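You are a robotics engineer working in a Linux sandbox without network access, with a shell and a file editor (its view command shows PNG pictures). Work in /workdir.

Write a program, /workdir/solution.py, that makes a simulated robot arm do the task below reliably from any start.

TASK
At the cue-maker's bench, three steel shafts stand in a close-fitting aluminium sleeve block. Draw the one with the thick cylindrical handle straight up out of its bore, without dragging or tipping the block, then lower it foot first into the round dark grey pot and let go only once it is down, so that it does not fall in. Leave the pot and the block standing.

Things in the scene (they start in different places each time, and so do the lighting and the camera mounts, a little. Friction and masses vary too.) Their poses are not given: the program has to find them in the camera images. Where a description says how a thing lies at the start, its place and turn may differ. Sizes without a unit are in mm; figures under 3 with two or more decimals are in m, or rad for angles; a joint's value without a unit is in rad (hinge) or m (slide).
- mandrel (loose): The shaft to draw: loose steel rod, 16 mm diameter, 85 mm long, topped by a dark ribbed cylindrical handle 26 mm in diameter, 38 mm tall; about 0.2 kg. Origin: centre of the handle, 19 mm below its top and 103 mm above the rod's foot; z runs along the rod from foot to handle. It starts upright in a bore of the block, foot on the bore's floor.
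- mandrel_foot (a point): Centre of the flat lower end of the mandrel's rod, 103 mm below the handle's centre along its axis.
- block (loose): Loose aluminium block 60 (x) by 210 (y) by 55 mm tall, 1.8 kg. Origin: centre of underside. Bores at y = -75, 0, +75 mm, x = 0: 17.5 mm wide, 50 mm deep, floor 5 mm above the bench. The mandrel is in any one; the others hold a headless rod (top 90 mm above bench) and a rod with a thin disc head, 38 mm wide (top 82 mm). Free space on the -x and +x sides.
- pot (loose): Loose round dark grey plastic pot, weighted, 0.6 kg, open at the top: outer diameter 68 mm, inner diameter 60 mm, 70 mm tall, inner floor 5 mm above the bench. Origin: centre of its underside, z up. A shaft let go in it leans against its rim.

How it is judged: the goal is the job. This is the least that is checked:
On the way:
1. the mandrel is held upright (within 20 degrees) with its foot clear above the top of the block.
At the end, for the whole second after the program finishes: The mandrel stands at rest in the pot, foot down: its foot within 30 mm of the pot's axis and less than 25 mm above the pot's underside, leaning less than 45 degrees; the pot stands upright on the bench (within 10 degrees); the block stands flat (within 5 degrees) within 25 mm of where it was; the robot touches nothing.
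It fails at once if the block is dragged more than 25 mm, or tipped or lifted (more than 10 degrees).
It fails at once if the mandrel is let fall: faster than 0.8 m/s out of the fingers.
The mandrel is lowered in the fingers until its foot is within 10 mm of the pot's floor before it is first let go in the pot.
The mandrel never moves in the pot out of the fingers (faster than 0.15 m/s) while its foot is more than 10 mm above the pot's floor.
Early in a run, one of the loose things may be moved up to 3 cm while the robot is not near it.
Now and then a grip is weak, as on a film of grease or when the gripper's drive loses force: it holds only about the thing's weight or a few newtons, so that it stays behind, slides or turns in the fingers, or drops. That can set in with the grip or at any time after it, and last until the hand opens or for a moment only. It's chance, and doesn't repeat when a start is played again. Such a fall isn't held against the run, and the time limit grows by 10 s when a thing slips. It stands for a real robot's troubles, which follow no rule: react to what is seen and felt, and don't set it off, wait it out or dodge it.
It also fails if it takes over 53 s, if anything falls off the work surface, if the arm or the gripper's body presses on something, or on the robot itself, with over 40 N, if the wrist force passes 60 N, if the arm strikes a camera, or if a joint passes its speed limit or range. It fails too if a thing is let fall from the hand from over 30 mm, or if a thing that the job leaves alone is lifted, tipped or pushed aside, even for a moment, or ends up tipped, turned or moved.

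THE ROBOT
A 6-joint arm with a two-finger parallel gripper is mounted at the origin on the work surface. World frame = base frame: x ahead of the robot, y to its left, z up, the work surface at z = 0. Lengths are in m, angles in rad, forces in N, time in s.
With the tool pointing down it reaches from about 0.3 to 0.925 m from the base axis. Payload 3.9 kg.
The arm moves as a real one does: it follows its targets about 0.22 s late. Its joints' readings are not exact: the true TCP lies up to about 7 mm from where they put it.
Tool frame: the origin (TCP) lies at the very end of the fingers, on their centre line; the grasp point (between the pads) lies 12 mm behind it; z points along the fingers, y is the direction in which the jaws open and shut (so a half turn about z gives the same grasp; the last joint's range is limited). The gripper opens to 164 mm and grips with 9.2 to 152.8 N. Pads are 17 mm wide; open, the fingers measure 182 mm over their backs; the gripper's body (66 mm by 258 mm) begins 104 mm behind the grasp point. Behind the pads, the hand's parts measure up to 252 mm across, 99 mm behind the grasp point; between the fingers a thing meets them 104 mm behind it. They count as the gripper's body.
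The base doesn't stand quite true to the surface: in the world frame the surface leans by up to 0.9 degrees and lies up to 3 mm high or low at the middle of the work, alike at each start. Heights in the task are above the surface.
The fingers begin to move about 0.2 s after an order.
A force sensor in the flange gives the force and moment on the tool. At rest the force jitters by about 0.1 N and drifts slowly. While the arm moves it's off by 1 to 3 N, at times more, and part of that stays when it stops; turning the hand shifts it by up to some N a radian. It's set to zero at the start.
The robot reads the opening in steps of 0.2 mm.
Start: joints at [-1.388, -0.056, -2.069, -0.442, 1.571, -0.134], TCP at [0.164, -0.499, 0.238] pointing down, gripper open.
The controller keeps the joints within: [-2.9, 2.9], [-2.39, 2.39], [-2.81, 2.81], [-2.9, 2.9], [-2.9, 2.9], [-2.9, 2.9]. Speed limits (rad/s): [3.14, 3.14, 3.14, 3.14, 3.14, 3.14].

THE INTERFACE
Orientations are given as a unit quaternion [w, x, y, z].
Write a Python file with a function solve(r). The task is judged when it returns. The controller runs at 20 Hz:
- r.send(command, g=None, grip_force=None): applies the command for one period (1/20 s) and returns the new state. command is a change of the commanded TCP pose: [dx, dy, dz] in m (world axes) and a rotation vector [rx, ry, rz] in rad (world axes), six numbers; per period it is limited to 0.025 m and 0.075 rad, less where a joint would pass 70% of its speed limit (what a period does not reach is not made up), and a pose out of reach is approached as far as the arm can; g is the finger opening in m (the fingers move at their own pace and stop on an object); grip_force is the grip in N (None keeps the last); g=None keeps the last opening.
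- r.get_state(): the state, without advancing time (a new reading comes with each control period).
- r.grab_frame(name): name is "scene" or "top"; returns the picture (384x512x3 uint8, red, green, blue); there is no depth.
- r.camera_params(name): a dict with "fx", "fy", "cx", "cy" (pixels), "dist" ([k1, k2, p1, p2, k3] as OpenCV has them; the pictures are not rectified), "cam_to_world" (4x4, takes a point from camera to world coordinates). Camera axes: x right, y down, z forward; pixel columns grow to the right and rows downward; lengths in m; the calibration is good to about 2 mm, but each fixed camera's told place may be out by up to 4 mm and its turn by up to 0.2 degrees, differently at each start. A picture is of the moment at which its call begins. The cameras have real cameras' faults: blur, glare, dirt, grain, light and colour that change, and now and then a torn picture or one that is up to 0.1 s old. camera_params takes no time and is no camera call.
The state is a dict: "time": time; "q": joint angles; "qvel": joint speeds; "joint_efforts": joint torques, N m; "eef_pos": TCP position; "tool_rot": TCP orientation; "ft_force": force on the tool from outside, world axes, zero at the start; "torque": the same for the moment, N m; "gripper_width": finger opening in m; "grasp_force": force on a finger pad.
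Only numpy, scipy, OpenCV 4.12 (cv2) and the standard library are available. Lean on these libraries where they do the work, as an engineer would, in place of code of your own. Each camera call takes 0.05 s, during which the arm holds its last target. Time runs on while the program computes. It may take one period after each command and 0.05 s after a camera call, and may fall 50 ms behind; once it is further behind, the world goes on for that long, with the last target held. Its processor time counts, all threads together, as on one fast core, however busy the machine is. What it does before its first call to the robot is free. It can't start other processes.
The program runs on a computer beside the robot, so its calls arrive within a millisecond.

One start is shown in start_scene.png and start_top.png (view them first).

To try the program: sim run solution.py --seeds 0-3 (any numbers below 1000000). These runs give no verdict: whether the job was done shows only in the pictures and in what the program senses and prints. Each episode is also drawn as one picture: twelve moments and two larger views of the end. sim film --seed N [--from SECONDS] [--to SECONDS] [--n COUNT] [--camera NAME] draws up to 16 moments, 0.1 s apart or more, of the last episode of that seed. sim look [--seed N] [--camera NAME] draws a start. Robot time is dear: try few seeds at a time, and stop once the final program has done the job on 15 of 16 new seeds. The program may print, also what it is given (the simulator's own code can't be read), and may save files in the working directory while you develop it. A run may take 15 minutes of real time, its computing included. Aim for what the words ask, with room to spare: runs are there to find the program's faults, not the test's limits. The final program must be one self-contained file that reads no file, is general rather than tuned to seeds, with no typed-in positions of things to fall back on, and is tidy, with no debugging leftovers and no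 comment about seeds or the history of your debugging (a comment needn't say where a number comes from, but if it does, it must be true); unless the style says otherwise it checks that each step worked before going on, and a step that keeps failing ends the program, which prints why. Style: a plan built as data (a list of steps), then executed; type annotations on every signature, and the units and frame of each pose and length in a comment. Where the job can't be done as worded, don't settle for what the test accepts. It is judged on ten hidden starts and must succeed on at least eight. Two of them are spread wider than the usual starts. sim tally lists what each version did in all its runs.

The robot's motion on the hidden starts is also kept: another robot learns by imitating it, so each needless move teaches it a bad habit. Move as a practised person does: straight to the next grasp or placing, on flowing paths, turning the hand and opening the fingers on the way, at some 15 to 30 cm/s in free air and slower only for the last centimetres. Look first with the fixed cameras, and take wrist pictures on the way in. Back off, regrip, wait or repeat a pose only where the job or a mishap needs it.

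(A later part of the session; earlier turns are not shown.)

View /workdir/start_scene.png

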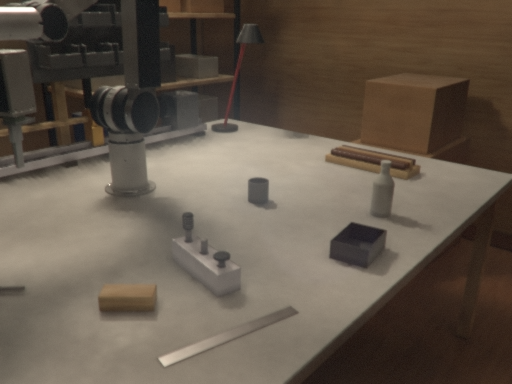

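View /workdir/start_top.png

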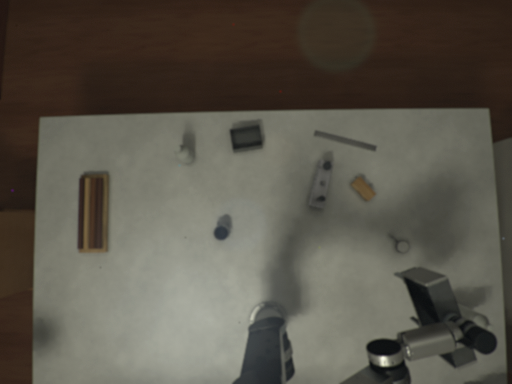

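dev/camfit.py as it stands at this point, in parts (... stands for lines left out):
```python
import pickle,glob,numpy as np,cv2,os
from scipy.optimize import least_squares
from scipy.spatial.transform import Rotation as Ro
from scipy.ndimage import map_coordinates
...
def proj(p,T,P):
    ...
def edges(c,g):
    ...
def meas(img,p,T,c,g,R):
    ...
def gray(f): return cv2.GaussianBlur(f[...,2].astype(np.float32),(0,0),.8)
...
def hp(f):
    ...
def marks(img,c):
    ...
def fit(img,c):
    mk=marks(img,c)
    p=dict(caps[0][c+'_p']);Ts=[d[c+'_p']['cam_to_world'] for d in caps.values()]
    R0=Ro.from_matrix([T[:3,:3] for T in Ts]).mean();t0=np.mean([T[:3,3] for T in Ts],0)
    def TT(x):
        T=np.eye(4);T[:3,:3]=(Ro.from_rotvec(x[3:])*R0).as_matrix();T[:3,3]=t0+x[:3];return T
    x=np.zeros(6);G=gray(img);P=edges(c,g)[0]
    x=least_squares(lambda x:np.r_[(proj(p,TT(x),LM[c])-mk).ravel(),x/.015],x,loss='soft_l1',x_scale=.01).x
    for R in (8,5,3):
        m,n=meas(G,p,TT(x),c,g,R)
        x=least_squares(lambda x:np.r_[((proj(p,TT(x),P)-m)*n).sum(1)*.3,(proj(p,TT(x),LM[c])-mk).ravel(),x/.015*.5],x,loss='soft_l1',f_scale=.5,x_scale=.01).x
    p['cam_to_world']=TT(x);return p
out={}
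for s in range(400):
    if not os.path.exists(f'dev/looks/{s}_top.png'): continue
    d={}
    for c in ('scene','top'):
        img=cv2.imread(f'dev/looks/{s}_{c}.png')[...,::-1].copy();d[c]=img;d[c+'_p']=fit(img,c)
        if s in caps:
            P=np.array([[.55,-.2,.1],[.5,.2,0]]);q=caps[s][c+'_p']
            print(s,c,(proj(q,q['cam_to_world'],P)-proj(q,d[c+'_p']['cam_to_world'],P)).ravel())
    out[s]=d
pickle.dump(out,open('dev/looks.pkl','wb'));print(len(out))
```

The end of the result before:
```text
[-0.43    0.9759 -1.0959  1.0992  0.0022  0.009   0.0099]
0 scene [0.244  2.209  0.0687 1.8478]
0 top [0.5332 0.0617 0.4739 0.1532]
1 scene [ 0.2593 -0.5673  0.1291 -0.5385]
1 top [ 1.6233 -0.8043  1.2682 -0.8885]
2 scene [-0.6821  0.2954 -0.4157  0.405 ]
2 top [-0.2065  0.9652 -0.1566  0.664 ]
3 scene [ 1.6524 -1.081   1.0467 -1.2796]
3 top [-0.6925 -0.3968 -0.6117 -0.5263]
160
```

```bash
cd /workdir; cat > dev/vis.py <<'E'
from __future__ import annotations
from dataclasses import dataclass
from typing import Any, Callable
import cv2, numpy as np
from scipy import ndimage
cv2.setNumThreads(1)
Array=np.ndarray
UP=np.array([0.,0.,1.])
HANDLE_R,HANDLE_H,HANDLE_Z=.013,.038,.108
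ROD_R=.008
BLOCK_W,BLOCK_L,BLOCK_H,PITCH=.06,.21,.055,.075
POT_R,POT_H=.034,.07
LAYOUTS=np.array([(1,2,1),(2,1,1),(1,-1,0)])

def unit(v): return v/(np.linalg.norm(v,axis=-1,keepdims=True)+1e-9)
def heading(a): return np.stack([np.cos(a),np.sin(a),np.zeros_like(a)],-1)

class Camera:
    def __init__(self,params):
        K=np.array([[params['fx'],0,params['cx']],[0,params['fy'],params['cy']],[0,0,1.]])
        T=np.asarray(params['cam_to_world'])
        self.eye=T[:3,3]; self.M=K@T[:3,:3].T
        self.maps=cv2.initUndistortRectifyMap(K,np.asarray(params['dist']),None,K,(512,384),cv2.CV_32FC1)
    def project(self,p):
        h=((p.reshape(-1,3)-self.eye)@self.M.T).reshape(p.shape)
        return (h[...,:2]/h[...,2:]).astype(np.float32)

class View:
    def __init__(self,cam,img):
        self.cam=cam
        self.img=cv2.remap(img,*cam.maps,cv2.INTER_LINEAR,borderMode=cv2.BORDER_REPLICATE)
        g=cv2.GaussianBlur(np.log(cv2.cvtColor(self.img,cv2.COLOR_RGB2GRAY).astype(np.float32)+10),(0,0),.7)
        self.grad=cv2.merge([cv2.Sobel(g,-1,1,0,scale=1/8),cv2.Sobel(g,-1,0,1,scale=1/8)])
    def edges(self,line,soft):
        uv=self.cam.project(line)
        d=np.diff(uv,axis=-2);mid=uv[...,:-1,:]+d/2
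        g=cv2.remap(self.grad,mid.reshape(-1,mid.shape[-2],2),None,cv2.INTER_LINEAR).reshape(mid.shape)
        L=np.hypot(d[...,0],d[...,1])+1e-6
        r=(g[...,1]*d[...,0]-g[...,0]*d[...,1])/(L*np.sqrt(g[...,0]**2+g[...,1]**2+soft**2))
        return r,L
    def dark(self,line,soft=.08):
        r,L=self.edges(line,soft);return (r*L).sum(-1)/L.sum(-1)
    def any(self,line,soft=.03):
        r,L=self.edges(line,soft);return (r*r*L).sum(-1)/L.sum(-1)

def cylinder(eye,centre,axis,R,H,n=4):
    to=eye-centre; al=(to*axis).sum(-1,keepdims=True)
    w=axis*np.where(al<0,-1,1); e=unit(to-al*axis); s=np.cross(w,e)
    a=np.linspace(0,np.pi,n+2);t=np.linspace(.5,-.5,n+1)[1:-1]
    half=np.vstack([np.c_[R*np.cos(a),-R*np.sin(a),np.full(n+2,H/2)],np.c_[np.full(n-1,-R),0*t,H*t]])
    loc=np.vstack([half,-half,half[:1]])
    return centre[...,None,:]+loc@np.stack(np.broadcast_arrays(s,e,w),-2)

def at(p,z): return p*[1,1,0]+[0,0,z]
def handle_line(v,p,n=4): return cylinder(v.cam.eye,at(p,HANDLE_Z),UP,HANDLE_R,HANDLE_H,n)
def pot_line(v,p,n=4): return cylinder(v.cam.eye,at(p,POT_H/2),UP,POT_R,POT_H,n)
def handle_score(v,p,soft=.08): return v.dark(handle_line(v,p),soft)
def pot_score(v,p,soft=.08): return v.dark(pot_line(v,p),soft)

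def box_lines(v,c,d):
    x=np.cross(d,UP);to=v.cam.eye-c
    x=x*np.sign((to*x).sum(-1,keepdims=True))*BLOCK_W/2;y=d*np.sign((to*d).sum(-1,keepdims=True))*BLOCK_L/2
    def path(*cs): return np.vstack([np.linspace(a,b,n,endpoint=False) for a,b,n in zip(cs[:-2:2],cs[2::2],cs[1::2])]+[cs[-1]])
    top=path((1,1,1),8,(1,-1,1),3,(-1,-1,1),8,(-1,1,1),3,(1,1,1))
    low=path((1,-1,1),2,(1,-1,0),8,(1,1,0),3,(-1,1,0),2,(-1,1,1))
    B=np.stack(np.broadcast_arrays(x,y,UP*BLOCK_H),-2)
    return [c[...,None,:]+l@B for l in (top,low)]
def block_lines(v,p,yaw,lay):
    d=heading(yaw);p=at(p,0)
    disc=cylinder(v.cam.eye,at(p+d*PITCH*lay[0],.078),UP,.019,.008)
    rod=cylinder(v.cam.eye,at(p+d*PITCH*lay[1],.0725),UP,ROD_R,.035,3)
    return disc,rod,*box_lines(v,p+d*PITCH*lay[2],d)
def block_score(v,p,yaw,lay):
    disc,rod,top,low=block_lines(v,p,yaw,lay)
    return .3*v.dark(disc)+.1*v.any(rod)+.35*v.any(top)+.25*v.any(low)

def grid(c,half,step):
    t=np.arange(-half,half+step/2,step)
    return c+np.stack(np.meshgrid(t,t,[0.],indexing='ij'),-1).reshape(-1,3)
def refine(v,score,p,half,step=.003):
    G=grid(p,half,step);p=G[np.argmax(score(v,G))]
    G=grid(p,.004,.0005);p=G[np.argmax(score(v,G,.5))]
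    return p,float(score(v,p[None])[0])

def candidates(views,score,step,count):
    G=np.stack(np.meshgrid(np.arange(.12,.93,step),np.arange(-.7,.7,step),[0.],indexing='ij'),-1)[:,:,0]
    rad=np.hypot(G[...,0],G[...,1]);ok=(rad>.25)&(rad<.93)
    tot=0
    for v in views:
        m=np.zeros(ok.shape,np.float32);m[ok]=score(v,G[ok])
        tot=tot+ndimage.gaussian_filter(ndimage.maximum_filter(m,3),.6)
    pk=(tot==ndimage.maximum_filter(tot,7))&ok
    return G[pk][np.argsort(-tot[pk])[:count]]

def find_pot(views):
    out=[]
    for c in candidates(views,pot_score,.009,4):
        f=[refine(v,pot_score,c,.018) for v in views]
        out.append((np.mean([s for _,s in f]),[p for p,_ in f],[s for _,s in f]))
    return sorted(out,key=lambda o:-o[0])
def find_block(views):
    out=[];yaw=np.radians(np.arange(0,360,3.))
    for c in candidates(views,handle_score,.007,8):
        f=[refine(v,handle_score,c,.015) for v in views]
        S=np.array([[block_score(v,p,yaw,l) for l in LAYOUTS] for v,(p,_) in zip(views,f)])
        T=S.mean(0);l,k=np.unravel_index(np.argmax(T),T.shape)
        out.append((.7*T[l,k]+.3*np.mean([s for _,s in f]),[p for p,_ in f],yaw[k],LAYOUTS[l],[s for _,s in f],S[:,l,k]))
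    return sorted(out,key=lambda o:-o[0])
E
cat > dev/t1.py <<'E'
import sys,pickle,time;sys.path.insert(0,'dev')
from vis import *
np.set_printoptions(precision=3,suppress=True)
L=pickle.load(open('dev/looks.pkl','rb'));tiles=[];res={}
def draw(v,lines,c,R=45,Z=3):
    u=np.round(v.cam.project(c[None])[0]).astype(int);o=u-R
    im=cv2.getRectSubPix(v.img,(2*R+1,2*R+1),(float(u[0]),float(u[1])));im=cv2.convertScaleAbs(im,alpha=140/np.median(im))
    im=cv2.resize(im,None,fx=Z,fy=Z,interpolation=cv2.INTER_CUBIC)
    for l in lines:
        for q in v.cam.project(l): cv2.circle(im,tuple(np.round((q-o+.5)*Z-.5).astype(int)),1,(255,0,0),-1)
    return im
for s in range(160):
    d=L[s];t=time.process_time();V=[View(Camera(d[c+'_p']),d[c]) for c in ('scene','top')]
    P=find_pot(V);t1=time.process_time();B=find_block(V);t2=time.process_time()
    b=B[0];p=P[0];res[s]=(p,b)
    b2=[x for x in B if np.linalg.norm(x[1][1]-b[1][1])>.02][0];p2=[x for x in P if np.linalg.norm(x[1][1]-p[1][1])>.02][0]
    print(s,'pot %.2f %.2f'%(p[0],p2[0]),p[1][1][:2],np.array(p[2]),'blk %.2f %.2f'%(b[0],b2[0]),b[1][1][:2],(b[1][0]-b[1][1])[:2],np.array(b[4]),b[5],'%.2f %.2f'%(t1-t,t2-t1),'<<<<' if p[0]-p2[0]<.15 or b[0]-b2[0]<.1 else '')
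    im=np.hstack([draw(v,[handle_line(v,q),*block_lines(v,q,b[2],b[3])],at(q+heading(b[2])*PITCH*b[3][2],.05),R,Z)[:240,:240] for v,q,R,Z in zip(V,b[1],(60,30),(2,4))])
    cv2.putText(im,str(s),(3,15),0,.6,(0,0,255),2);tiles.append(im)
for k in range(8): cv2.imwrite(f'/tmp/b{k}.png',np.vstack([np.hstack(tiles[k*20+i*4:k*20+i*4+4]) for i in range(5)])[...,::-1])
pickle.dump(res,open('dev/res.pkl','wb'))
E
OMP_NUM_THREADS=1 OPENBLAS_NUM_THREADS=1 python3 dev/t1.py
```

```text
0 pot 0.78 0.51 [0.58  0.354] [0.938 0.617] blk 0.75 0.47 [ 0.559 -0.236] [ 0.    -0.004] [0.888 0.885] [0.689 0.69 ] 0.08 0.15 
1 pot 0.82 0.51 [0.39  0.208] [0.89  0.757] blk 0.76 0.48 [ 0.614 -0.014] [ 0.003 -0.003] [0.709 0.896] [0.733 0.744] 0.07 0.12 
2 pot 0.84 0.59 [0.524 0.258] [0.886 0.792] blk 0.77 0.54 [ 0.549 -0.202] [ 0.004 -0.007] [0.883 0.892] [0.718 0.724] 0.05 0.13 
3 pot 0.80 0.54 [0.642 0.225] [0.903 0.705] blk 0.74 0.56 [ 0.508 -0.134] [ 0.004 -0.003] [0.866 0.917] [0.681 0.674] 0.05 0.14 
4 pot 0.89 0.43 [0.508 0.306] [0.943 0.836] blk 0.70 0.47 [ 0.595 -0.219] [ 0.003 -0.007] [0.904 0.927] [0.691 0.521] 0.06 0.14 
5 pot 0.89 0.51 [0.645 0.148] [0.946 0.831] blk 0.76 0.52 [ 0.623 -0.187] [ 0.001 -0.005] [0.912 0.913] [0.669 0.724] 0.06 0.12 
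6 pot 0.88 0.45 [0.514 0.331] [0.934 0.836] blk 0.70 0.47 [ 0.51  -0.248] [ 0.004 -0.003] [0.88  0.946] [0.61  0.603] 0.05 0.11 
7 pot 0.87 0.45 [0.407 0.289] [0.922 0.824] blk 0.79 0.46 [ 0.597 -0.193] [ 0.002 -0.01 ] [0.888 0.933] [0.741 0.741] 0.05 0.11 
8 pot 0.85 0.46 [0.541 0.192] [0.86  0.836] blk 0.71 0.53 [ 0.441 -0.151] [-0.005 -0.011] [0.735 0.964] [0.629 0.686] 0.04 0.11 
9 pot 0.85 0.51 [0.523 0.217] [0.944 0.751] blk 0.75 0.51 [ 0.551 -0.103] [-0.005 -0.001] [0.896 0.906] [0.687 0.681] 0.04 0.10 
10 pot 0.91 0.50 [0.522 0.128] [0.935 0.882] blk 0.79 0.45 [ 0.489 -0.214] [-0.002 -0.004] [0.848 0.938] [0.661 0.823] 0.04 0.11 
11 pot 0.81 0.41 [0.478 0.31 ] [0.938 0.687] blk 0.60 0.37 [ 0.534 -0.312] [ 0.006 -0.007] [0.76  0.718] [0.683 0.396] 0.05 0.12 
12 pot 0.84 0.52 [0.402 0.303] [0.851 0.832] blk 0.73 0.40 [ 0.451 -0.2  ] [ 0.005 -0.007] [0.789 0.923] [0.655 0.694] 0.04 0.11 
13 pot 0.85 0.52 [0.574 0.166] [0.93 0.76] blk 0.71 0.41 [ 0.583 -0.116] [ 0.003 -0.001] [0.855 0.896] [0.753 0.536] 0.04 0.10 
14 pot 0.85 0.43 [0.479 0.265] [0.904 0.793] blk 0.79 0.46 [ 0.687 -0.043] [-0.004 -0.003] [0.888 0.917] [0.8  0.68] 0.04 0.11 
15 pot 0.90 0.50 [0.404 0.191] [0.928 0.877] blk 0.76 0.45 [ 0.495 -0.162] [ 0.004 -0.009] [0.728 0.925] [0.82  0.634] 0.04 0.11 
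16 pot 0.73 0.46 [0.615 0.237] [0.67  0.792] blk 0.77 0.49 [ 0.617 -0.257] [ 0.004 -0.012] [0.856 0.929] [0.655 0.794] 0.04 0.11 
17 pot 0.92 0.53 [0.579 0.092] [0.932 0.907] blk 0.71 0.53 [ 0.568 -0.205] [ 0.008 -0.009] [0.78  0.894] [0.569 0.731] 0.04 0.11 
18 pot 0.84 0.43 [0.616 0.222] [0.927 0.76 ] blk 0.72 0.43 [ 0.507 -0.055] [ 0.007 -0.002] [0.876 0.939] [0.672 0.597] 0.05 0.11 
19 pot 0.89 0.48 [0.544 0.303] [0.926 0.862] blk 0.76 0.59 [ 0.611 -0.113] [ 0.001 -0.003] [0.876 0.932] [0.631 0.772] 0.04 0.10 
20 pot 0.90 0.45 [0.541 0.171] [0.909 0.885] blk 0.73 0.50 [ 0.479 -0.109] [-0.008  0.003] [0.735 0.899] [0.688 0.706] 0.04 0.10 
21 pot 0.86 0.57 [0.473 0.205] [0.861 0.854] blk 0.61 0.50 [ 0.577 -0.178] [-0.008  0.002] [0.534 0.906] [0.605 0.529] 0.04 0.10 
22 pot 0.56 0.50 [0.604 0.194] [0.3   0.818] blk 0.73 0.51 [ 0.523 -0.123] [-0.03   0.023] [0.808 0.92 ] [0.743 0.596] 0.04 0.11 <<<<
23 pot 0.85 0.41 [0.416 0.191] [0.896 0.797] blk 0.79 0.49 [ 0.64  -0.149] [ 0.005 -0.003] [0.819 0.906] [0.705 0.818] 0.05 0.12 
24 pot 0.88 0.62 [0.62  0.073] [0.935 0.832] blk 0.75 0.54 [ 0.406 -0.186] [ 0.002 -0.011] [0.864 0.91 ] [0.68  0.716] 0.05 0.12 
25 pot 0.82 0.39 [0.467 0.226] [0.888 0.75 ] blk 0.75 0.44 [ 0.547 -0.266] [ 0.006 -0.002] [0.864 0.928] [0.659 0.716] 0.05 0.12 
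26 pot 0.90 0.44 [0.583 0.227] [0.941 0.856] blk 0.66 0.42 [ 0.509 -0.182] [ 0.007 -0.007] [0.517 0.94 ] [0.603 0.645] 0.05 0.11 
27 pot 0.88 0.59 [0.515 0.066] [0.859 0.908] blk 0.73 0.48 [ 0.382 -0.197] [-0.001  0.001] [0.887 0.908] [0.595 0.711] 0.04 0.10 
28 pot 0.87 0.47 [0.581 0.287] [0.9   0.845] blk 0.78 0.41 [ 0.472 -0.161] [-0.001 -0.01 ] [0.833 0.947] [0.788 0.67 ] 0.04 0.10 
29 pot 0.87 0.50 [0.469 0.139] [0.887 0.854] blk 0.67 0.47 [ 0.523 -0.053] [ 0.    -0.001] [0.812 0.928] [0.63  0.539] 0.04 0.11 
30 pot 0.90 0.43 [0.469 0.138] [0.91 0.89] blk 0.78 0.48 [ 0.398 -0.215] [ 0.006 -0.006] [0.889 0.943] [0.725 0.704] 0.04 0.11 
31 pot 0.84 0.47 [0.58  0.204] [0.868 0.815] blk 0.67 0.42 [ 0.51  -0.283] [ 0.013 -0.005] [0.726 0.849] [0.655 0.586] 0.04 0.11 
32 pot 0.79 0.55 [0.632 0.195] [0.918 0.67 ] blk 0.72 0.47 [ 0.616 -0.115] [ 0.    -0.008] [0.876 0.905] [0.709 0.599] 0.04 0.10 
33 pot 0.83 0.47 [0.52  0.295] [0.947 0.72 ] blk 0.73 0.45 [ 0.485 -0.202] [-0.008 -0.011] [0.893 0.911] [0.656 0.656] 0.04 0.11 
34 pot 0.90 0.47 [0.548 0.278] [0.926 0.883] blk 0.82 0.62 [ 0.594 -0.102] [-0.007 -0.002] [0.896 0.952] [0.786 0.774] 0.04 0.11 
35 pot 0.89 0.47 [0.505 0.237] [0.941 0.83 ] blk 0.70 0.45 [ 0.525 -0.166] [-0.011  0.005] [0.859 0.924] [0.677 0.565] 0.05 0.12 
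36 pot 0.88 0.59 [0.587 0.281] [0.909 0.842] blk 0.70 0.49 [ 0.544 -0.28 ] [-0.009 -0.007] [0.869 0.907] [0.63  0.611] 0.05 0.13 
37 pot 0.82 0.51 [0.571 0.232] [0.941 0.701] blk 0.70 0.45 [ 0.51  -0.165] [ 0.003 -0.006] [0.916 0.897] [0.652 0.566] 0.05 0.13 
38 pot 0.88 0.50 [0.523 0.308] [0.909 0.851] blk 0.75 0.49 [ 0.409 -0.177] [ 0.009 -0.003] [0.873 0.909] [0.676 0.704] 0.04 0.11 
39 pot 0.89 0.42 [0.502 0.316] [0.928 0.853] blk 0.72 0.35 [ 0.468 -0.01 ] [ 0.004 -0.003] [0.86  0.911] [0.784 0.515] 0.04 0.10 
40 pot 0.87 0.50 [0.414 0.118] [0.876 0.861] blk 0.74 0.48 [ 0.449 -0.146] [ 0.002 -0.009] [0.857 0.896] [0.668 0.707] 0.04 0.10 
41 pot 0.82 0.39 [0.554 0.233] [0.917 0.725] blk 0.79 0.44 [0.585 0.025] [-0.001  0.003] [0.898 0.887] [0.673 0.821] 0.04 0.10 
42 pot 0.85 0.45 [0.449 0.16 ] [0.904 0.79 ] blk 0.73 0.47 [ 0.543 -0.189] [-0.012  0.004] [0.794 0.905] [0.767 0.584] 0.04 0.11 
43 pot 0.86 0.48 [0.427 0.102] [0.909 0.807] blk 0.74 0.46 [ 0.413 -0.16 ] [ 0.004 -0.004] [0.876 0.943] [0.707 0.641] 0.05 0.11 
44 pot 0.78 0.51 [0.49  0.265] [0.838 0.719] blk 0.68 0.49 [ 0.638 -0.158] [ 0.003 -0.008] [0.809 0.887] [0.599 0.609] 0.05 0.11 
45 pot 0.90 0.46 [0.568 0.071] [0.936 0.859] blk 0.74 0.41 [ 0.597 -0.178] [-0.001  0.018] [0.872 0.89 ] [0.665 0.705] 0.05 0.11 
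46 pot 0.87 0.47 [0.613 0.132] [0.937 0.805] blk 0.71 0.50 [ 0.603 -0.093] [-0.002 -0.005] [0.803 0.962] [0.597 0.686] 0.04 0.11 
47 pot 0.72 0.45 [0.584 0.187] [0.763 0.685] blk 0.73 0.46 [ 0.594 -0.056] [-0.008  0.   ] [0.865 0.947] [0.723 0.6  ] 0.04 0.10 
48 pot 0.84 0.56 [0.609 0.195] [0.932 0.744] blk 0.74 0.50 [ 0.512 -0.005] [-0.008  0.006] [0.888 0.924] [0.708 0.622] 0.04 0.10 
49 pot 0.86 0.53 [0.61 0.19] [0.906 0.819] blk 0.76 0.52 [ 0.498 -0.   ] [-0.003  0.006] [0.877 0.955] [0.711 0.688] 0.04 0.10 
50 pot 0.88 0.50 [0.421 0.254] [0.906 0.859] blk 0.76 0.50 [ 0.656 -0.079] [-0.001  0.001] [0.874 0.936] [0.717 0.671] 0.04 0.11 
51 pot 0.83 0.55 [0.5  0.25] [0.866 0.784] blk 0.70 0.43 [ 0.521 -0.173] [-0.017  0.01 ] [0.79  0.944] [0.617 0.652] 0.04 0.10 
52 pot 0.89 0.47 [0.449 0.126] [0.877 0.906] blk 0.72 0.48 [ 0.519 -0.114] [ 0.005 -0.006] [0.83  0.942] [0.668 0.617] 0.04 0.10 
53 pot 0.86 0.50 [0.601 0.253] [0.905 0.81 ] blk 0.75 0.53 [ 0.639 -0.107] [-0.023  0.021] [0.865 0.916] [0.783 0.584] 0.04 0.11 
54 pot 0.86 0.44 [0.646 0.173] [0.941 0.775] blk 0.70 0.42 [ 0.437 -0.335] [-0.007 -0.015] [0.851 0.868] [0.597 0.673] 0.04 0.10 
55 pot 0.90 0.50 [0.496 0.214] [0.934 0.857] blk 0.71 0.39 [ 0.596 -0.02 ] [0.001 0.001] [0.87  0.925] [0.691 0.575] 0.04 0.10 
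56 pot 0.85 0.42 [0.592 0.331] [0.923 0.774] blk 0.62 0.39 [ 0.571 -0.106] [-0.003 -0.004] [0.704 0.907] [0.645 0.434] 0.04 0.10 
57 pot 0.90 0.53 [0.564 0.154] [0.922 0.879] blk 0.70 0.51 [ 0.505 -0.184] [ 0.006 -0.008] [0.833 0.938] [0.666 0.583] 0.05 0.11 
58 pot 0.91 0.42 [0.599 0.156] [0.947 0.871] blk 0.74 0.49 [0.573 0.019] [-0.003  0.   ] [0.921 0.932] [0.691 0.644] 0.04 0.10 
59 pot 0.85 0.47 [0.486 0.16 ] [0.905 0.8  ] blk 0.75 0.50 [ 0.466 -0.109] [-0.012  0.003] [0.851 0.914] [0.771 0.604] 0.04 0.11 
60 pot 0.87 0.39 [0.438 0.208] [0.891 0.846] blk 0.75 0.47 [ 0.456 -0.286] [ 0.008 -0.005] [0.777 0.872] [0.654 0.794] 0.04 0.10 
61 pot 0.90 0.47 [0.418 0.1  ] [0.874 0.925] blk 0.66 0.46 [ 0.488 -0.256] [ 0.006 -0.011] [0.696 0.898] [0.605 0.599] 0.04 0.10 
62 pot 0.92 0.43 [0.505 0.1  ] [0.93  0.911] blk 0.69 0.41 [ 0.539 -0.066] [ 0.002 -0.008] [0.777 0.95 ] [0.629 0.592] 0.04 0.10 
63 pot 0.86 0.53 [0.431 0.283] [0.927 0.793] blk 0.79 0.57 [0.587 0.002] [-0.011  0.   ] [0.783 0.935] [0.746 0.775] 0.04 0.11 
64 pot 0.86 0.47 [0.581 0.274] [0.935 0.792] blk 0.70 0.46 [ 0.678 -0.179] [-0.004 -0.004] [0.76  0.832] [0.645 0.684] 0.04 0.11 
65 pot 0.83 0.48 [0.542 0.151] [0.851 0.816] blk 0.72 0.47 [ 0.429 -0.101] [-0.003 -0.008] [0.867 0.95 ] [0.679 0.612] 0.05 0.11 
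66 pot 0.89 0.44 [0.553 0.271] [0.936 0.848] blk 0.78 0.46 [ 0.657 -0.108] [-0.003 -0.004] [0.901 0.93 ] [0.666 0.765] 0.04 0.10 
67 pot 0.86 0.53 [0.483 0.196] [0.935 0.776] blk 0.73 0.53 [ 0.653 -0.182] [0.001 0.002] [0.871 0.901] [0.592 0.721] 0.04 0.10 
68 pot 0.89 0.40 [0.467 0.192] [0.918 0.866] blk 0.74 0.44 [ 0.595 -0.123] [-0.003 -0.007] [0.882 0.891] [0.644 0.71 ] 0.04 0.10 
69 pot 0.83 0.49 [0.476 0.25 ] [0.844 0.819] blk 0.67 0.39 [ 0.67  -0.244] [ 0.003 -0.004] [0.597 0.942] [0.648 0.6  ] 0.04 0.11 
70 pot 0.86 0.46 [0.61  0.135] [0.905 0.824] blk 0.74 0.53 [ 0.58  -0.181] [ 0.002 -0.011] [0.621 0.93 ] [0.642 0.813] 0.04 0.11 
71 pot 0.85 0.56 [0.647 0.189] [0.928 0.767] blk 0.63 0.50 [ 0.594 -0.175] [ 0.001 -0.004] [0.529 0.912] [0.577 0.599] 0.05 0.11 
72 pot 0.85 0.49 [0.419 0.25 ] [0.923 0.782] blk 0.69 0.44 [ 0.576 -0.2  ] [-0.003 -0.005] [0.842 0.834] [0.633 0.624] 0.05 0.11 
73 pot 0.85 0.46 [0.371 0.231] [0.86  0.832] blk 0.58 0.41 [ 0.64  -0.109] [0.001 0.001] [0.474 0.924] [0.425 0.624] 0.04 0.10 
74 pot 0.78 0.61 [0.686 0.228] [0.781 0.777] blk 0.71 0.47 [ 0.679 -0.155] [-0.004  0.003] [0.803 0.901] [0.643 0.651] 0.04 0.10 
75 pot 0.86 0.48 [0.471 0.277] [0.865 0.847] blk 0.74 0.47 [ 0.582 -0.21 ] [ 0.002 -0.004] [0.847 0.926] [0.69  0.659] 0.04 0.10 
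76 pot 0.82 0.45 [0.437 0.164] [0.79  0.849] blk 0.61 0.52 [0.609 0.058] [-0.025  0.011] [0.672 0.908] [0.47 0.6 ] 0.04 0.10 <<<<
77 pot 0.84 0.54 [0.562 0.3  ] [0.94  0.736] blk 0.75 0.47 [ 0.637 -0.214] [ 0.007 -0.003] [0.901 0.897] [0.696 0.69 ] 0.04 0.11 
78 pot 0.86 0.52 [0.657 0.088] [0.943 0.767] blk 0.70 0.36 [ 0.477 -0.108] [-0.001 -0.008] [0.884 0.889] [0.724 0.504] 0.06 0.14 
79 pot 0.89 0.44 [0.424 0.28 ] [0.917 0.859] blk 0.53 0.52 [ 0.593 -0.091] [ 0.032 -0.018] [0.543 0.531] [0.728 0.314] 0.04 0.11 <<<<
80 pot 0.85 0.46 [0.499 0.276] [0.87  0.827] blk 0.75 0.50 [ 0.501 -0.24 ] [-0.003 -0.007] [0.88  0.944] [0.709 0.653] 0.04 0.11 
81 pot 0.80 0.40 [0.466 0.36 ] [0.893 0.702] blk 0.72 0.46 [ 0.563 -0.262] [ 0.009 -0.007] [0.842 0.906] [0.588 0.714] 0.04 0.10 
82 pot 0.87 0.51 [0.421 0.252] [0.913 0.818] blk 0.73 0.56 [ 0.61 -0.15] [-0.024  0.024] [0.804 0.878] [0.772 0.597] 0.04 0.11 
83 pot 0.84 0.51 [0.562 0.232] [0.928 0.752] blk 0.71 0.49 [ 0.53  -0.103] [-0.011  0.024] [0.864 0.936] [0.625 0.643] 0.05 0.11 
84 pot 0.76 0.40 [0.575 0.126] [0.765 0.763] blk 0.78 0.53 [ 0.487 -0.077] [-0.017  0.009] [0.909 0.958] [0.677 0.75 ] 0.04 0.11 
85 pot 0.86 0.43 [0.59  0.167] [0.866 0.86 ] blk 0.74 0.46 [ 0.434 -0.29 ] [ 0.005 -0.012] [0.877 0.929] [0.645 0.709] 0.05 0.11 
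86 pot 0.81 0.51 [0.629 0.295] [0.935 0.689] blk 0.75 0.41 [ 0.524 -0.212] [ 0.007 -0.005] [0.887 0.856] [0.711 0.68 ] 0.04 0.12 
87 pot 0.91 0.58 [0.612 0.115] [0.946 0.882] blk 0.73 0.44 [ 0.431 -0.115] [ 0.004 -0.003] [0.903 0.942] [0.718 0.584] 0.04 0.11 
88 pot 0.84 0.38 [0.414 0.241] [0.88  0.799] blk 0.72 0.43 [ 0.542 -0.256] [-0.01   0.002] [0.877 0.922] [0.728 0.556] 0.04 0.11 
89 pot 0.69 0.53 [0.689 0.202] [0.708 0.678] blk 0.71 0.42 [ 0.429 -0.126] [ 0.002 -0.01 ] [0.865 0.885] [0.719 0.546] 0.06 0.19 
90 pot 0.83 0.41 [0.439 0.263] [0.921 0.731] blk 0.68 0.42 [ 0.477 -0.06 ] [ 0.003 -0.006] [0.903 0.892] [0.682 0.496] 0.06 0.11 
91 pot 0.86 0.53 [0.556 0.244] [0.895 0.824] blk 0.71 0.37 [ 0.571 -0.152] [ 0.009 -0.004] [0.815 0.924] [0.625 0.668] 0.04 0.11 
92 pot 0.84 0.50 [0.538 0.334] [0.929 0.755] blk 0.74 0.48 [ 0.443 -0.326] [ 0.008 -0.011] [0.812 0.862] [0.71 0.68] 0.05 0.11 
93 pot 0.85 0.51 [0.632 0.261] [0.903 0.793] blk 0.74 0.52 [ 0.48  -0.111] [-0.003 -0.008] [0.874 0.935] [0.632 0.708] 0.05 0.11 
94 pot 0.78 0.50 [0.509 0.196] [0.888 0.677] blk 0.65 0.48 [ 0.596 -0.047] [ 0.    -0.002] [0.799 0.898] [0.58 0.56] 0.04 0.10 
95 pot 0.79 0.43 [0.506 0.252] [0.811 0.759] blk 0.67 0.48 [ 0.633 -0.083] [-0.002 -0.005] [0.685 0.938] [0.644 0.565] 0.04 0.16 
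96 pot 0.80 0.55 [0.484 0.189] [0.858 0.743] blk 0.63 0.43 [ 0.663 -0.141] [ 0.022 -0.025] [0.57  0.913] [0.485 0.693] 0.08 0.18 
97 pot 0.79 0.51 [0.483 0.3  ] [0.912 0.678] blk 0.71 0.41 [ 0.55  -0.115] [-0.002 -0.008] [0.796 0.909] [0.635 0.652] 0.08 0.13 
98 pot 0.87 0.45 [0.478 0.168] [0.895 0.838] blk 0.69 0.46 [ 0.57  -0.279] [-0.004 -0.012] [0.896 0.816] [0.634 0.593] 0.05 0.14 
99 pot 0.77 0.50 [0.466 0.246] [0.806 0.741] blk 0.74 0.56 [ 0.451 -0.208] [ 0.003 -0.011] [0.814 0.945] [0.562 0.785] 0.06 0.12 
100 pot 0.86 0.51 [0.475 0.316] [0.931 0.779] blk 0.74 0.46 [ 0.457 -0.222] [ 0.008 -0.004] [0.846 0.928] [0.74  0.627] 0.05 0.18 
101 pot 0.86 0.43 [0.577 0.228] [0.917 0.811] blk 0.76 0.49 [ 0.643 -0.172] [ 0.002 -0.003] [0.878 0.925] [0.721 0.671] 0.06 0.12 
102 pot 0.87 0.46 [0.653 0.214] [0.921 0.826] blk 0.78 0.42 [ 0.39  -0.248] [ 0.009 -0.011] [0.878 0.927] [0.722 0.738] 0.05 0.11 
103 pot 0.90 0.44 [0.543 0.103] [0.947 0.861] blk 0.72 0.47 [ 0.494 -0.216] [ 0.002 -0.008] [0.868 0.932] [0.599 0.676] 0.04 0.11 
104 pot 0.89 0.47 [0.479 0.216] [0.92  0.861] blk 0.71 0.58 [ 0.537 -0.19 ] [ 0.001 -0.012] [0.748 0.948] [0.574 0.733] 0.05 0.11 
105 pot 0.84 0.50 [0.491 0.238] [0.931 0.747] blk 0.62 0.48 [ 0.613 -0.123] [-0.002 -0.002] [0.536 0.898] [0.633 0.534] 0.04 0.10 
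106 pot 0.90 0.61 [0.592 0.081] [0.945 0.849] blk 0.75 0.53 [ 0.537 -0.097] [ 0.    -0.004] [0.905 0.951] [0.708 0.637] 0.04 0.10 
107 pot 0.88 0.52 [0.502 0.214] [0.938 0.826] blk 0.69 0.47 [ 0.445 -0.206] [ 0.    -0.009] [0.546 0.941] [0.611 0.712] 0.04 0.12 
108 pot 0.83 0.45 [0.559 0.268] [0.921 0.735] blk 0.72 0.42 [ 0.608 -0.261] [-0.014 -0.002] [0.654 0.888] [0.683 0.713] 0.07 0.17 
109 pot 0.84 0.47 [0.493 0.34 ] [0.893 0.794] blk 0.74 0.50 [ 0.536 -0.199] [-0.011  0.013] [0.841 0.919] [0.643 0.726] 0.04 0.11 
110 pot 0.86 0.38 [0.488 0.243] [0.904 0.813] blk 0.77 0.47 [ 0.693 -0.138] [-0.002 -0.004] [0.905 0.871] [0.774 0.659] 0.04 0.10 
111 pot 0.89 0.50 [0.422 0.243] [0.901 0.885] blk 0.76 0.54 [ 0.381 -0.258] [ 0.008 -0.011] [0.903 0.895] [0.682 0.706] 0.04 0.11 
112 pot 0.86 0.43 [0.557 0.166] [0.911 0.817] blk 0.76 0.49 [ 0.562 -0.186] [-0.013  0.004] [0.826 0.946] [0.674 0.744] 0.04 0.11 
113 pot 0.89 0.41 [0.577 0.348] [0.933 0.853] blk 0.68 0.43 [ 0.537 -0.234] [ 0.008 -0.005] [0.872 0.912] [0.616 0.552] 0.04 0.13 
114 pot 0.85 0.64 [0.393 0.337] [0.923 0.778] blk 0.67 0.49 [ 0.514 -0.383] [-0.001  0.002] [0.851 0.659] [0.675 0.583] 0.08 0.15 
115 pot 0.86 0.46 [0.41  0.175] [0.919 0.806] blk 0.72 0.48 [ 0.523 -0.049] [-0.012 -0.004] [0.815 0.867] [0.715 0.621] 0.04 0.10 
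116 pot 0.74 0.46 [0.511 0.163] [0.807 0.668] blk 0.70 0.38 [ 0.516 -0.027] [0.003 0.002] [0.876 0.869] [0.767 0.494] 0.04 0.11 
117 pot 0.89 0.42 [0.644 0.142] [0.902 0.88 ] blk 0.78 0.53 [ 0.498 -0.211] [ 0.002 -0.006] [0.877 0.938] [0.759 0.682] 0.05 0.12 
118 pot 0.82 0.47 [0.567 0.202] [0.869 0.764] blk 0.62 0.48 [ 0.658 -0.032] [ 0.002 -0.002] [0.794 0.86 ] [0.4  0.65] 0.04 0.11 
119 pot 0.82 0.44 [0.673 0.275] [0.898 0.735] blk 0.70 0.44 [ 0.627 -0.138] [-0.02   0.024] [0.837 0.911] [0.653 0.585] 0.05 0.12 
120 pot 0.86 0.47 [0.511 0.131] [0.88  0.845] blk 0.63 0.44 [ 0.522 -0.323] [ 0.009 -0.015] [0.601 0.866] [0.457 0.713] 0.05 0.11 
121 pot 0.89 0.52 [0.548 0.308] [0.917 0.86 ] blk 0.74 0.51 [ 0.583 -0.239] [-0.011  0.006] [0.878 0.947] [0.577 0.764] 0.05 0.11 
122 pot 0.84 0.47 [0.53  0.235] [0.905 0.777] blk 0.74 0.49 [ 0.532 -0.227] [ 0.01  -0.004] [0.868 0.926] [0.629 0.712] 0.05 0.19 
123 pot 0.76 0.40 [0.563 0.118] [0.716 0.805] blk 0.61 0.45 [ 0.697 -0.109] [ 0.004 -0.001] [0.571 0.754] [0.588 0.597] 0.08 0.11 
124 pot 0.87 0.47 [0.643 0.316] [0.891 0.851] blk 0.74 0.50 [ 0.585 -0.2  ] [ 0.003 -0.005] [0.885 0.911] [0.721 0.609] 0.05 0.16 
125 pot 0.76 0.49 [0.499 0.2  ] [0.935 0.576] blk 0.67 0.43 [ 0.619 -0.13 ] [ 0.001 -0.002] [0.884 0.753] [0.686 0.516] 0.05 0.14 
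126 pot 0.81 0.53 [0.407 0.246] [0.857 0.762] blk 0.75 0.52 [0.585 0.061] [-0.002  0.002] [0.805 0.905] [0.81  0.601] 0.05 0.19 
127 pot 0.86 0.42 [0.503 0.226] [0.898 0.821] blk 0.72 0.46 [ 0.522 -0.132] [ 0.001 -0.001] [0.88  0.793] [0.755 0.59 ] 0.08 0.14 
128 pot 0.85 0.39 [0.385 0.286] [0.901 0.797] blk 0.75 0.47 [ 0.468 -0.118] [-0.005  0.008] [0.808 0.936] [0.655 0.741] 0.04 0.10 
129 pot 0.87 0.51 [0.693 0.137] [0.916 0.814] blk 0.72 0.44 [ 0.48  -0.228] [ 0.007 -0.007] [0.887 0.932] [0.658 0.618] 0.05 0.12 
130 pot 0.82 0.52 [0.629 0.279] [0.896 0.742] blk 0.67 0.42 [ 0.443 -0.35 ] [0.014 0.005] [0.84  0.682] [0.734 0.518] 0.05 0.12 
131 pot 0.90 0.45 [0.454 0.185] [0.896 0.903] blk 0.74 0.50 [ 0.532 -0.299] [ 0.013 -0.008] [0.871 0.948] [0.699 0.629] 0.05 0.13 
132 pot 0.88 0.60 [0.443 0.154] [0.941 0.809] blk 0.75 0.47 [ 0.506 -0.225] [-0.011 -0.008] [0.886 0.906] [0.73  0.658] 0.06 0.16 
133 pot 0.89 0.52 [0.442 0.176] [0.902 0.871] blk 0.72 0.44 [ 0.478 -0.223] [ 0.011 -0.001] [0.864 0.919] [0.615 0.664] 0.05 0.11 
134 pot 0.87 0.49 [0.467 0.213] [0.911 0.825] blk 0.76 0.51 [ 0.619 -0.097] [-0.001 -0.003] [0.889 0.953] [0.729 0.658] 0.04 0.11 
135 pot 0.86 0.54 [0.389 0.184] [0.941 0.776] blk 0.71 0.53 [ 0.623 -0.235] [ 0.008 -0.007] [0.89  0.847] [0.635 0.659] 0.04 0.11 
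136 pot 0.85 0.39 [0.559 0.293] [0.932 0.775] blk 0.70 0.48 [ 0.483 -0.242] [ 0.012 -0.008] [0.824 0.902] [0.517 0.741] 0.04 0.11 
137 pot 0.86 0.49 [0.491 0.286] [0.896 0.818] blk 0.73 0.45 [ 0.623 -0.056] [ 0.001 -0.001] [0.852 0.924] [0.731 0.588] 0.05 0.13 
138 pot 0.85 0.62 [0.474 0.136] [0.893 0.813] blk 0.75 0.53 [ 0.553 -0.05 ] [0.002 0.   ] [0.846 0.939] [0.71  0.677] 0.05 0.14 
139 pot 0.87 0.41 [0.608 0.14 ] [0.887 0.844] blk 0.73 0.47 [ 0.417 -0.134] [-0.012 -0.002] [0.882 0.922] [0.714 0.592] 0.05 0.14 
140 pot 0.65 0.43 [0.549 0.06 ] [0.411 0.889] blk 0.50 0.42 [ 0.595 -0.051] [ 0.012 -0.003] [0.55 0.93] [0.071 0.713] 0.05 0.13 <<<<
141 pot 0.86 0.52 [0.459 0.199] [0.926 0.802] blk 0.72 0.51 [0.511 0.01 ] [-0.009  0.002] [0.892 0.94 ] [0.631 0.645] 0.05 0.13 
142 pot 0.87 0.52 [0.617 0.17 ] [0.901 0.835] blk 0.69 0.44 [ 0.514 -0.248] [ 0.003 -0.007] [0.861 0.831] [0.627 0.62 ] 0.05 0.12 
143 pot 0.89 0.44 [0.576 0.235] [0.89  0.896] blk 0.75 0.51 [ 0.582 -0.01 ] [-0.011  0.01 ] [0.865 0.952] [0.77  0.607] 0.05 0.13 
144 pot 0.89 0.43 [0.532 0.051] [0.885 0.904] blk 0.73 0.44 [ 0.581 -0.309] [ 0.003 -0.012] [0.685 0.935] [0.63  0.751] 0.05 0.13 
145 pot 0.88 0.48 [0.45  0.112] [0.942 0.824] blk 0.74 0.52 [ 0.647 -0.038] [-0.004  0.004] [0.915 0.923] [0.649 0.665] 0.06 0.15 
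146 pot 0.83 0.42 [0.514 0.113] [0.837 0.823] blk 0.67 0.45 [ 0.47  -0.171] [-0.008 -0.009] [0.855 0.891] [0.475 0.691] 0.05 0.14 
147 pot 0.80 0.43 [0.525 0.207] [0.763 0.842] blk 0.67 0.45 [ 0.645 -0.097] [ 0.002 -0.002] [0.678 0.951] [0.637 0.58 ] 0.05 0.13 
148 pot 0.87 0.40 [0.404 0.333] [0.907 0.823] blk 0.72 0.44 [ 0.407 -0.229] [ 0.007 -0.009] [0.887 0.919] [0.659 0.629] 0.05 0.13 
149 pot 0.89 0.45 [0.54  0.129] [0.902 0.883] blk 0.80 0.49 [ 0.536 -0.09 ] [ 0.003 -0.007] [0.875 0.951] [0.796 0.697] 0.05 0.13 
150 pot 0.85 0.37 [0.58  0.277] [0.911 0.794] blk 0.70 0.47 [ 0.614 -0.019] [-0.003  0.008] [0.887 0.891] [0.613 0.619] 0.06 0.14 
151 pot 0.79 0.52 [0.5   0.196] [0.949 0.63 ] blk 0.78 0.51 [ 0.626 -0.227] [ 0.002 -0.003] [0.887 0.839] [0.767 0.729] 0.06 0.13 
152 pot 0.86 0.42 [0.434 0.2  ] [0.881 0.838] blk 0.73 0.44 [ 0.629 -0.218] [-0.014 -0.002] [0.865 0.92 ] [0.692 0.629] 0.05 0.14 
153 pot 0.86 0.50 [0.421 0.216] [0.894 0.83 ] blk 0.75 0.52 [ 0.545 -0.054] [-0.008  0.001] [0.792 0.918] [0.75  0.653] 0.05 0.13 
154 pot 0.87 0.51 [0.451 0.249] [0.895 0.848] blk 0.76 0.52 [ 0.456 -0.075] [ 0.004 -0.007] [0.777 0.934] [0.725 0.715] 0.05 0.16 
155 pot 0.91 0.41 [0.478 0.106] [0.896 0.915] blk 0.76 0.49 [ 0.541 -0.148] [-0.015 -0.002] [0.858 0.955] [0.686 0.713] 0.05 0.16 
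156 pot 0.83 0.41 [0.392 0.261] [0.906 0.75 ] blk 0.59 0.49 [ 0.404 -0.161] [ 0.01  -0.013] [0.869 0.713] [0.721 0.294] 0.06 0.15 <<<<
157 pot 0.85 0.56 [0.552 0.316] [0.933 0.76 ] blk 0.77 0.51 [ 0.631 -0.102] [-0.    -0.005] [0.812 0.935] [0.687 0.756] 0.06 0.16 
158 pot 0.80 0.46 [0.499 0.139] [0.934 0.662] blk 0.69 0.47 [ 0.616 -0.087] [-0.007 -0.004] [0.896 0.858] [0.643 0.579] 0.06 0.16 
159 pot 0.83 0.47 [0.419 0.163] [0.846 0.816] blk 0.73 0.45 [ 0.616 -0.226] [-0.01   0.005] [0.806 0.92 ] [0.682 0.654] 0.06 0.18
```

View /tmp/b0.png

```bash
cd /workdir; python3 -c "
import cv2,numpy as np
rows=[]
for ss in ((22,76),(79,140),(156,73),(96,21)):
    rows.append(np.hstack([cv2.imread(f'dev/looks/{s}_{c}.png')[90:330,100:420] for s in ss for c in ('scene','top')]))
cv2.imwrite('/tmp/z.png',cv2.resize(np.vstack(rows),None,fx=1.5,fy=1.5,interpolation=cv2.INTER_CUBIC))"
```

View /tmp/z.png

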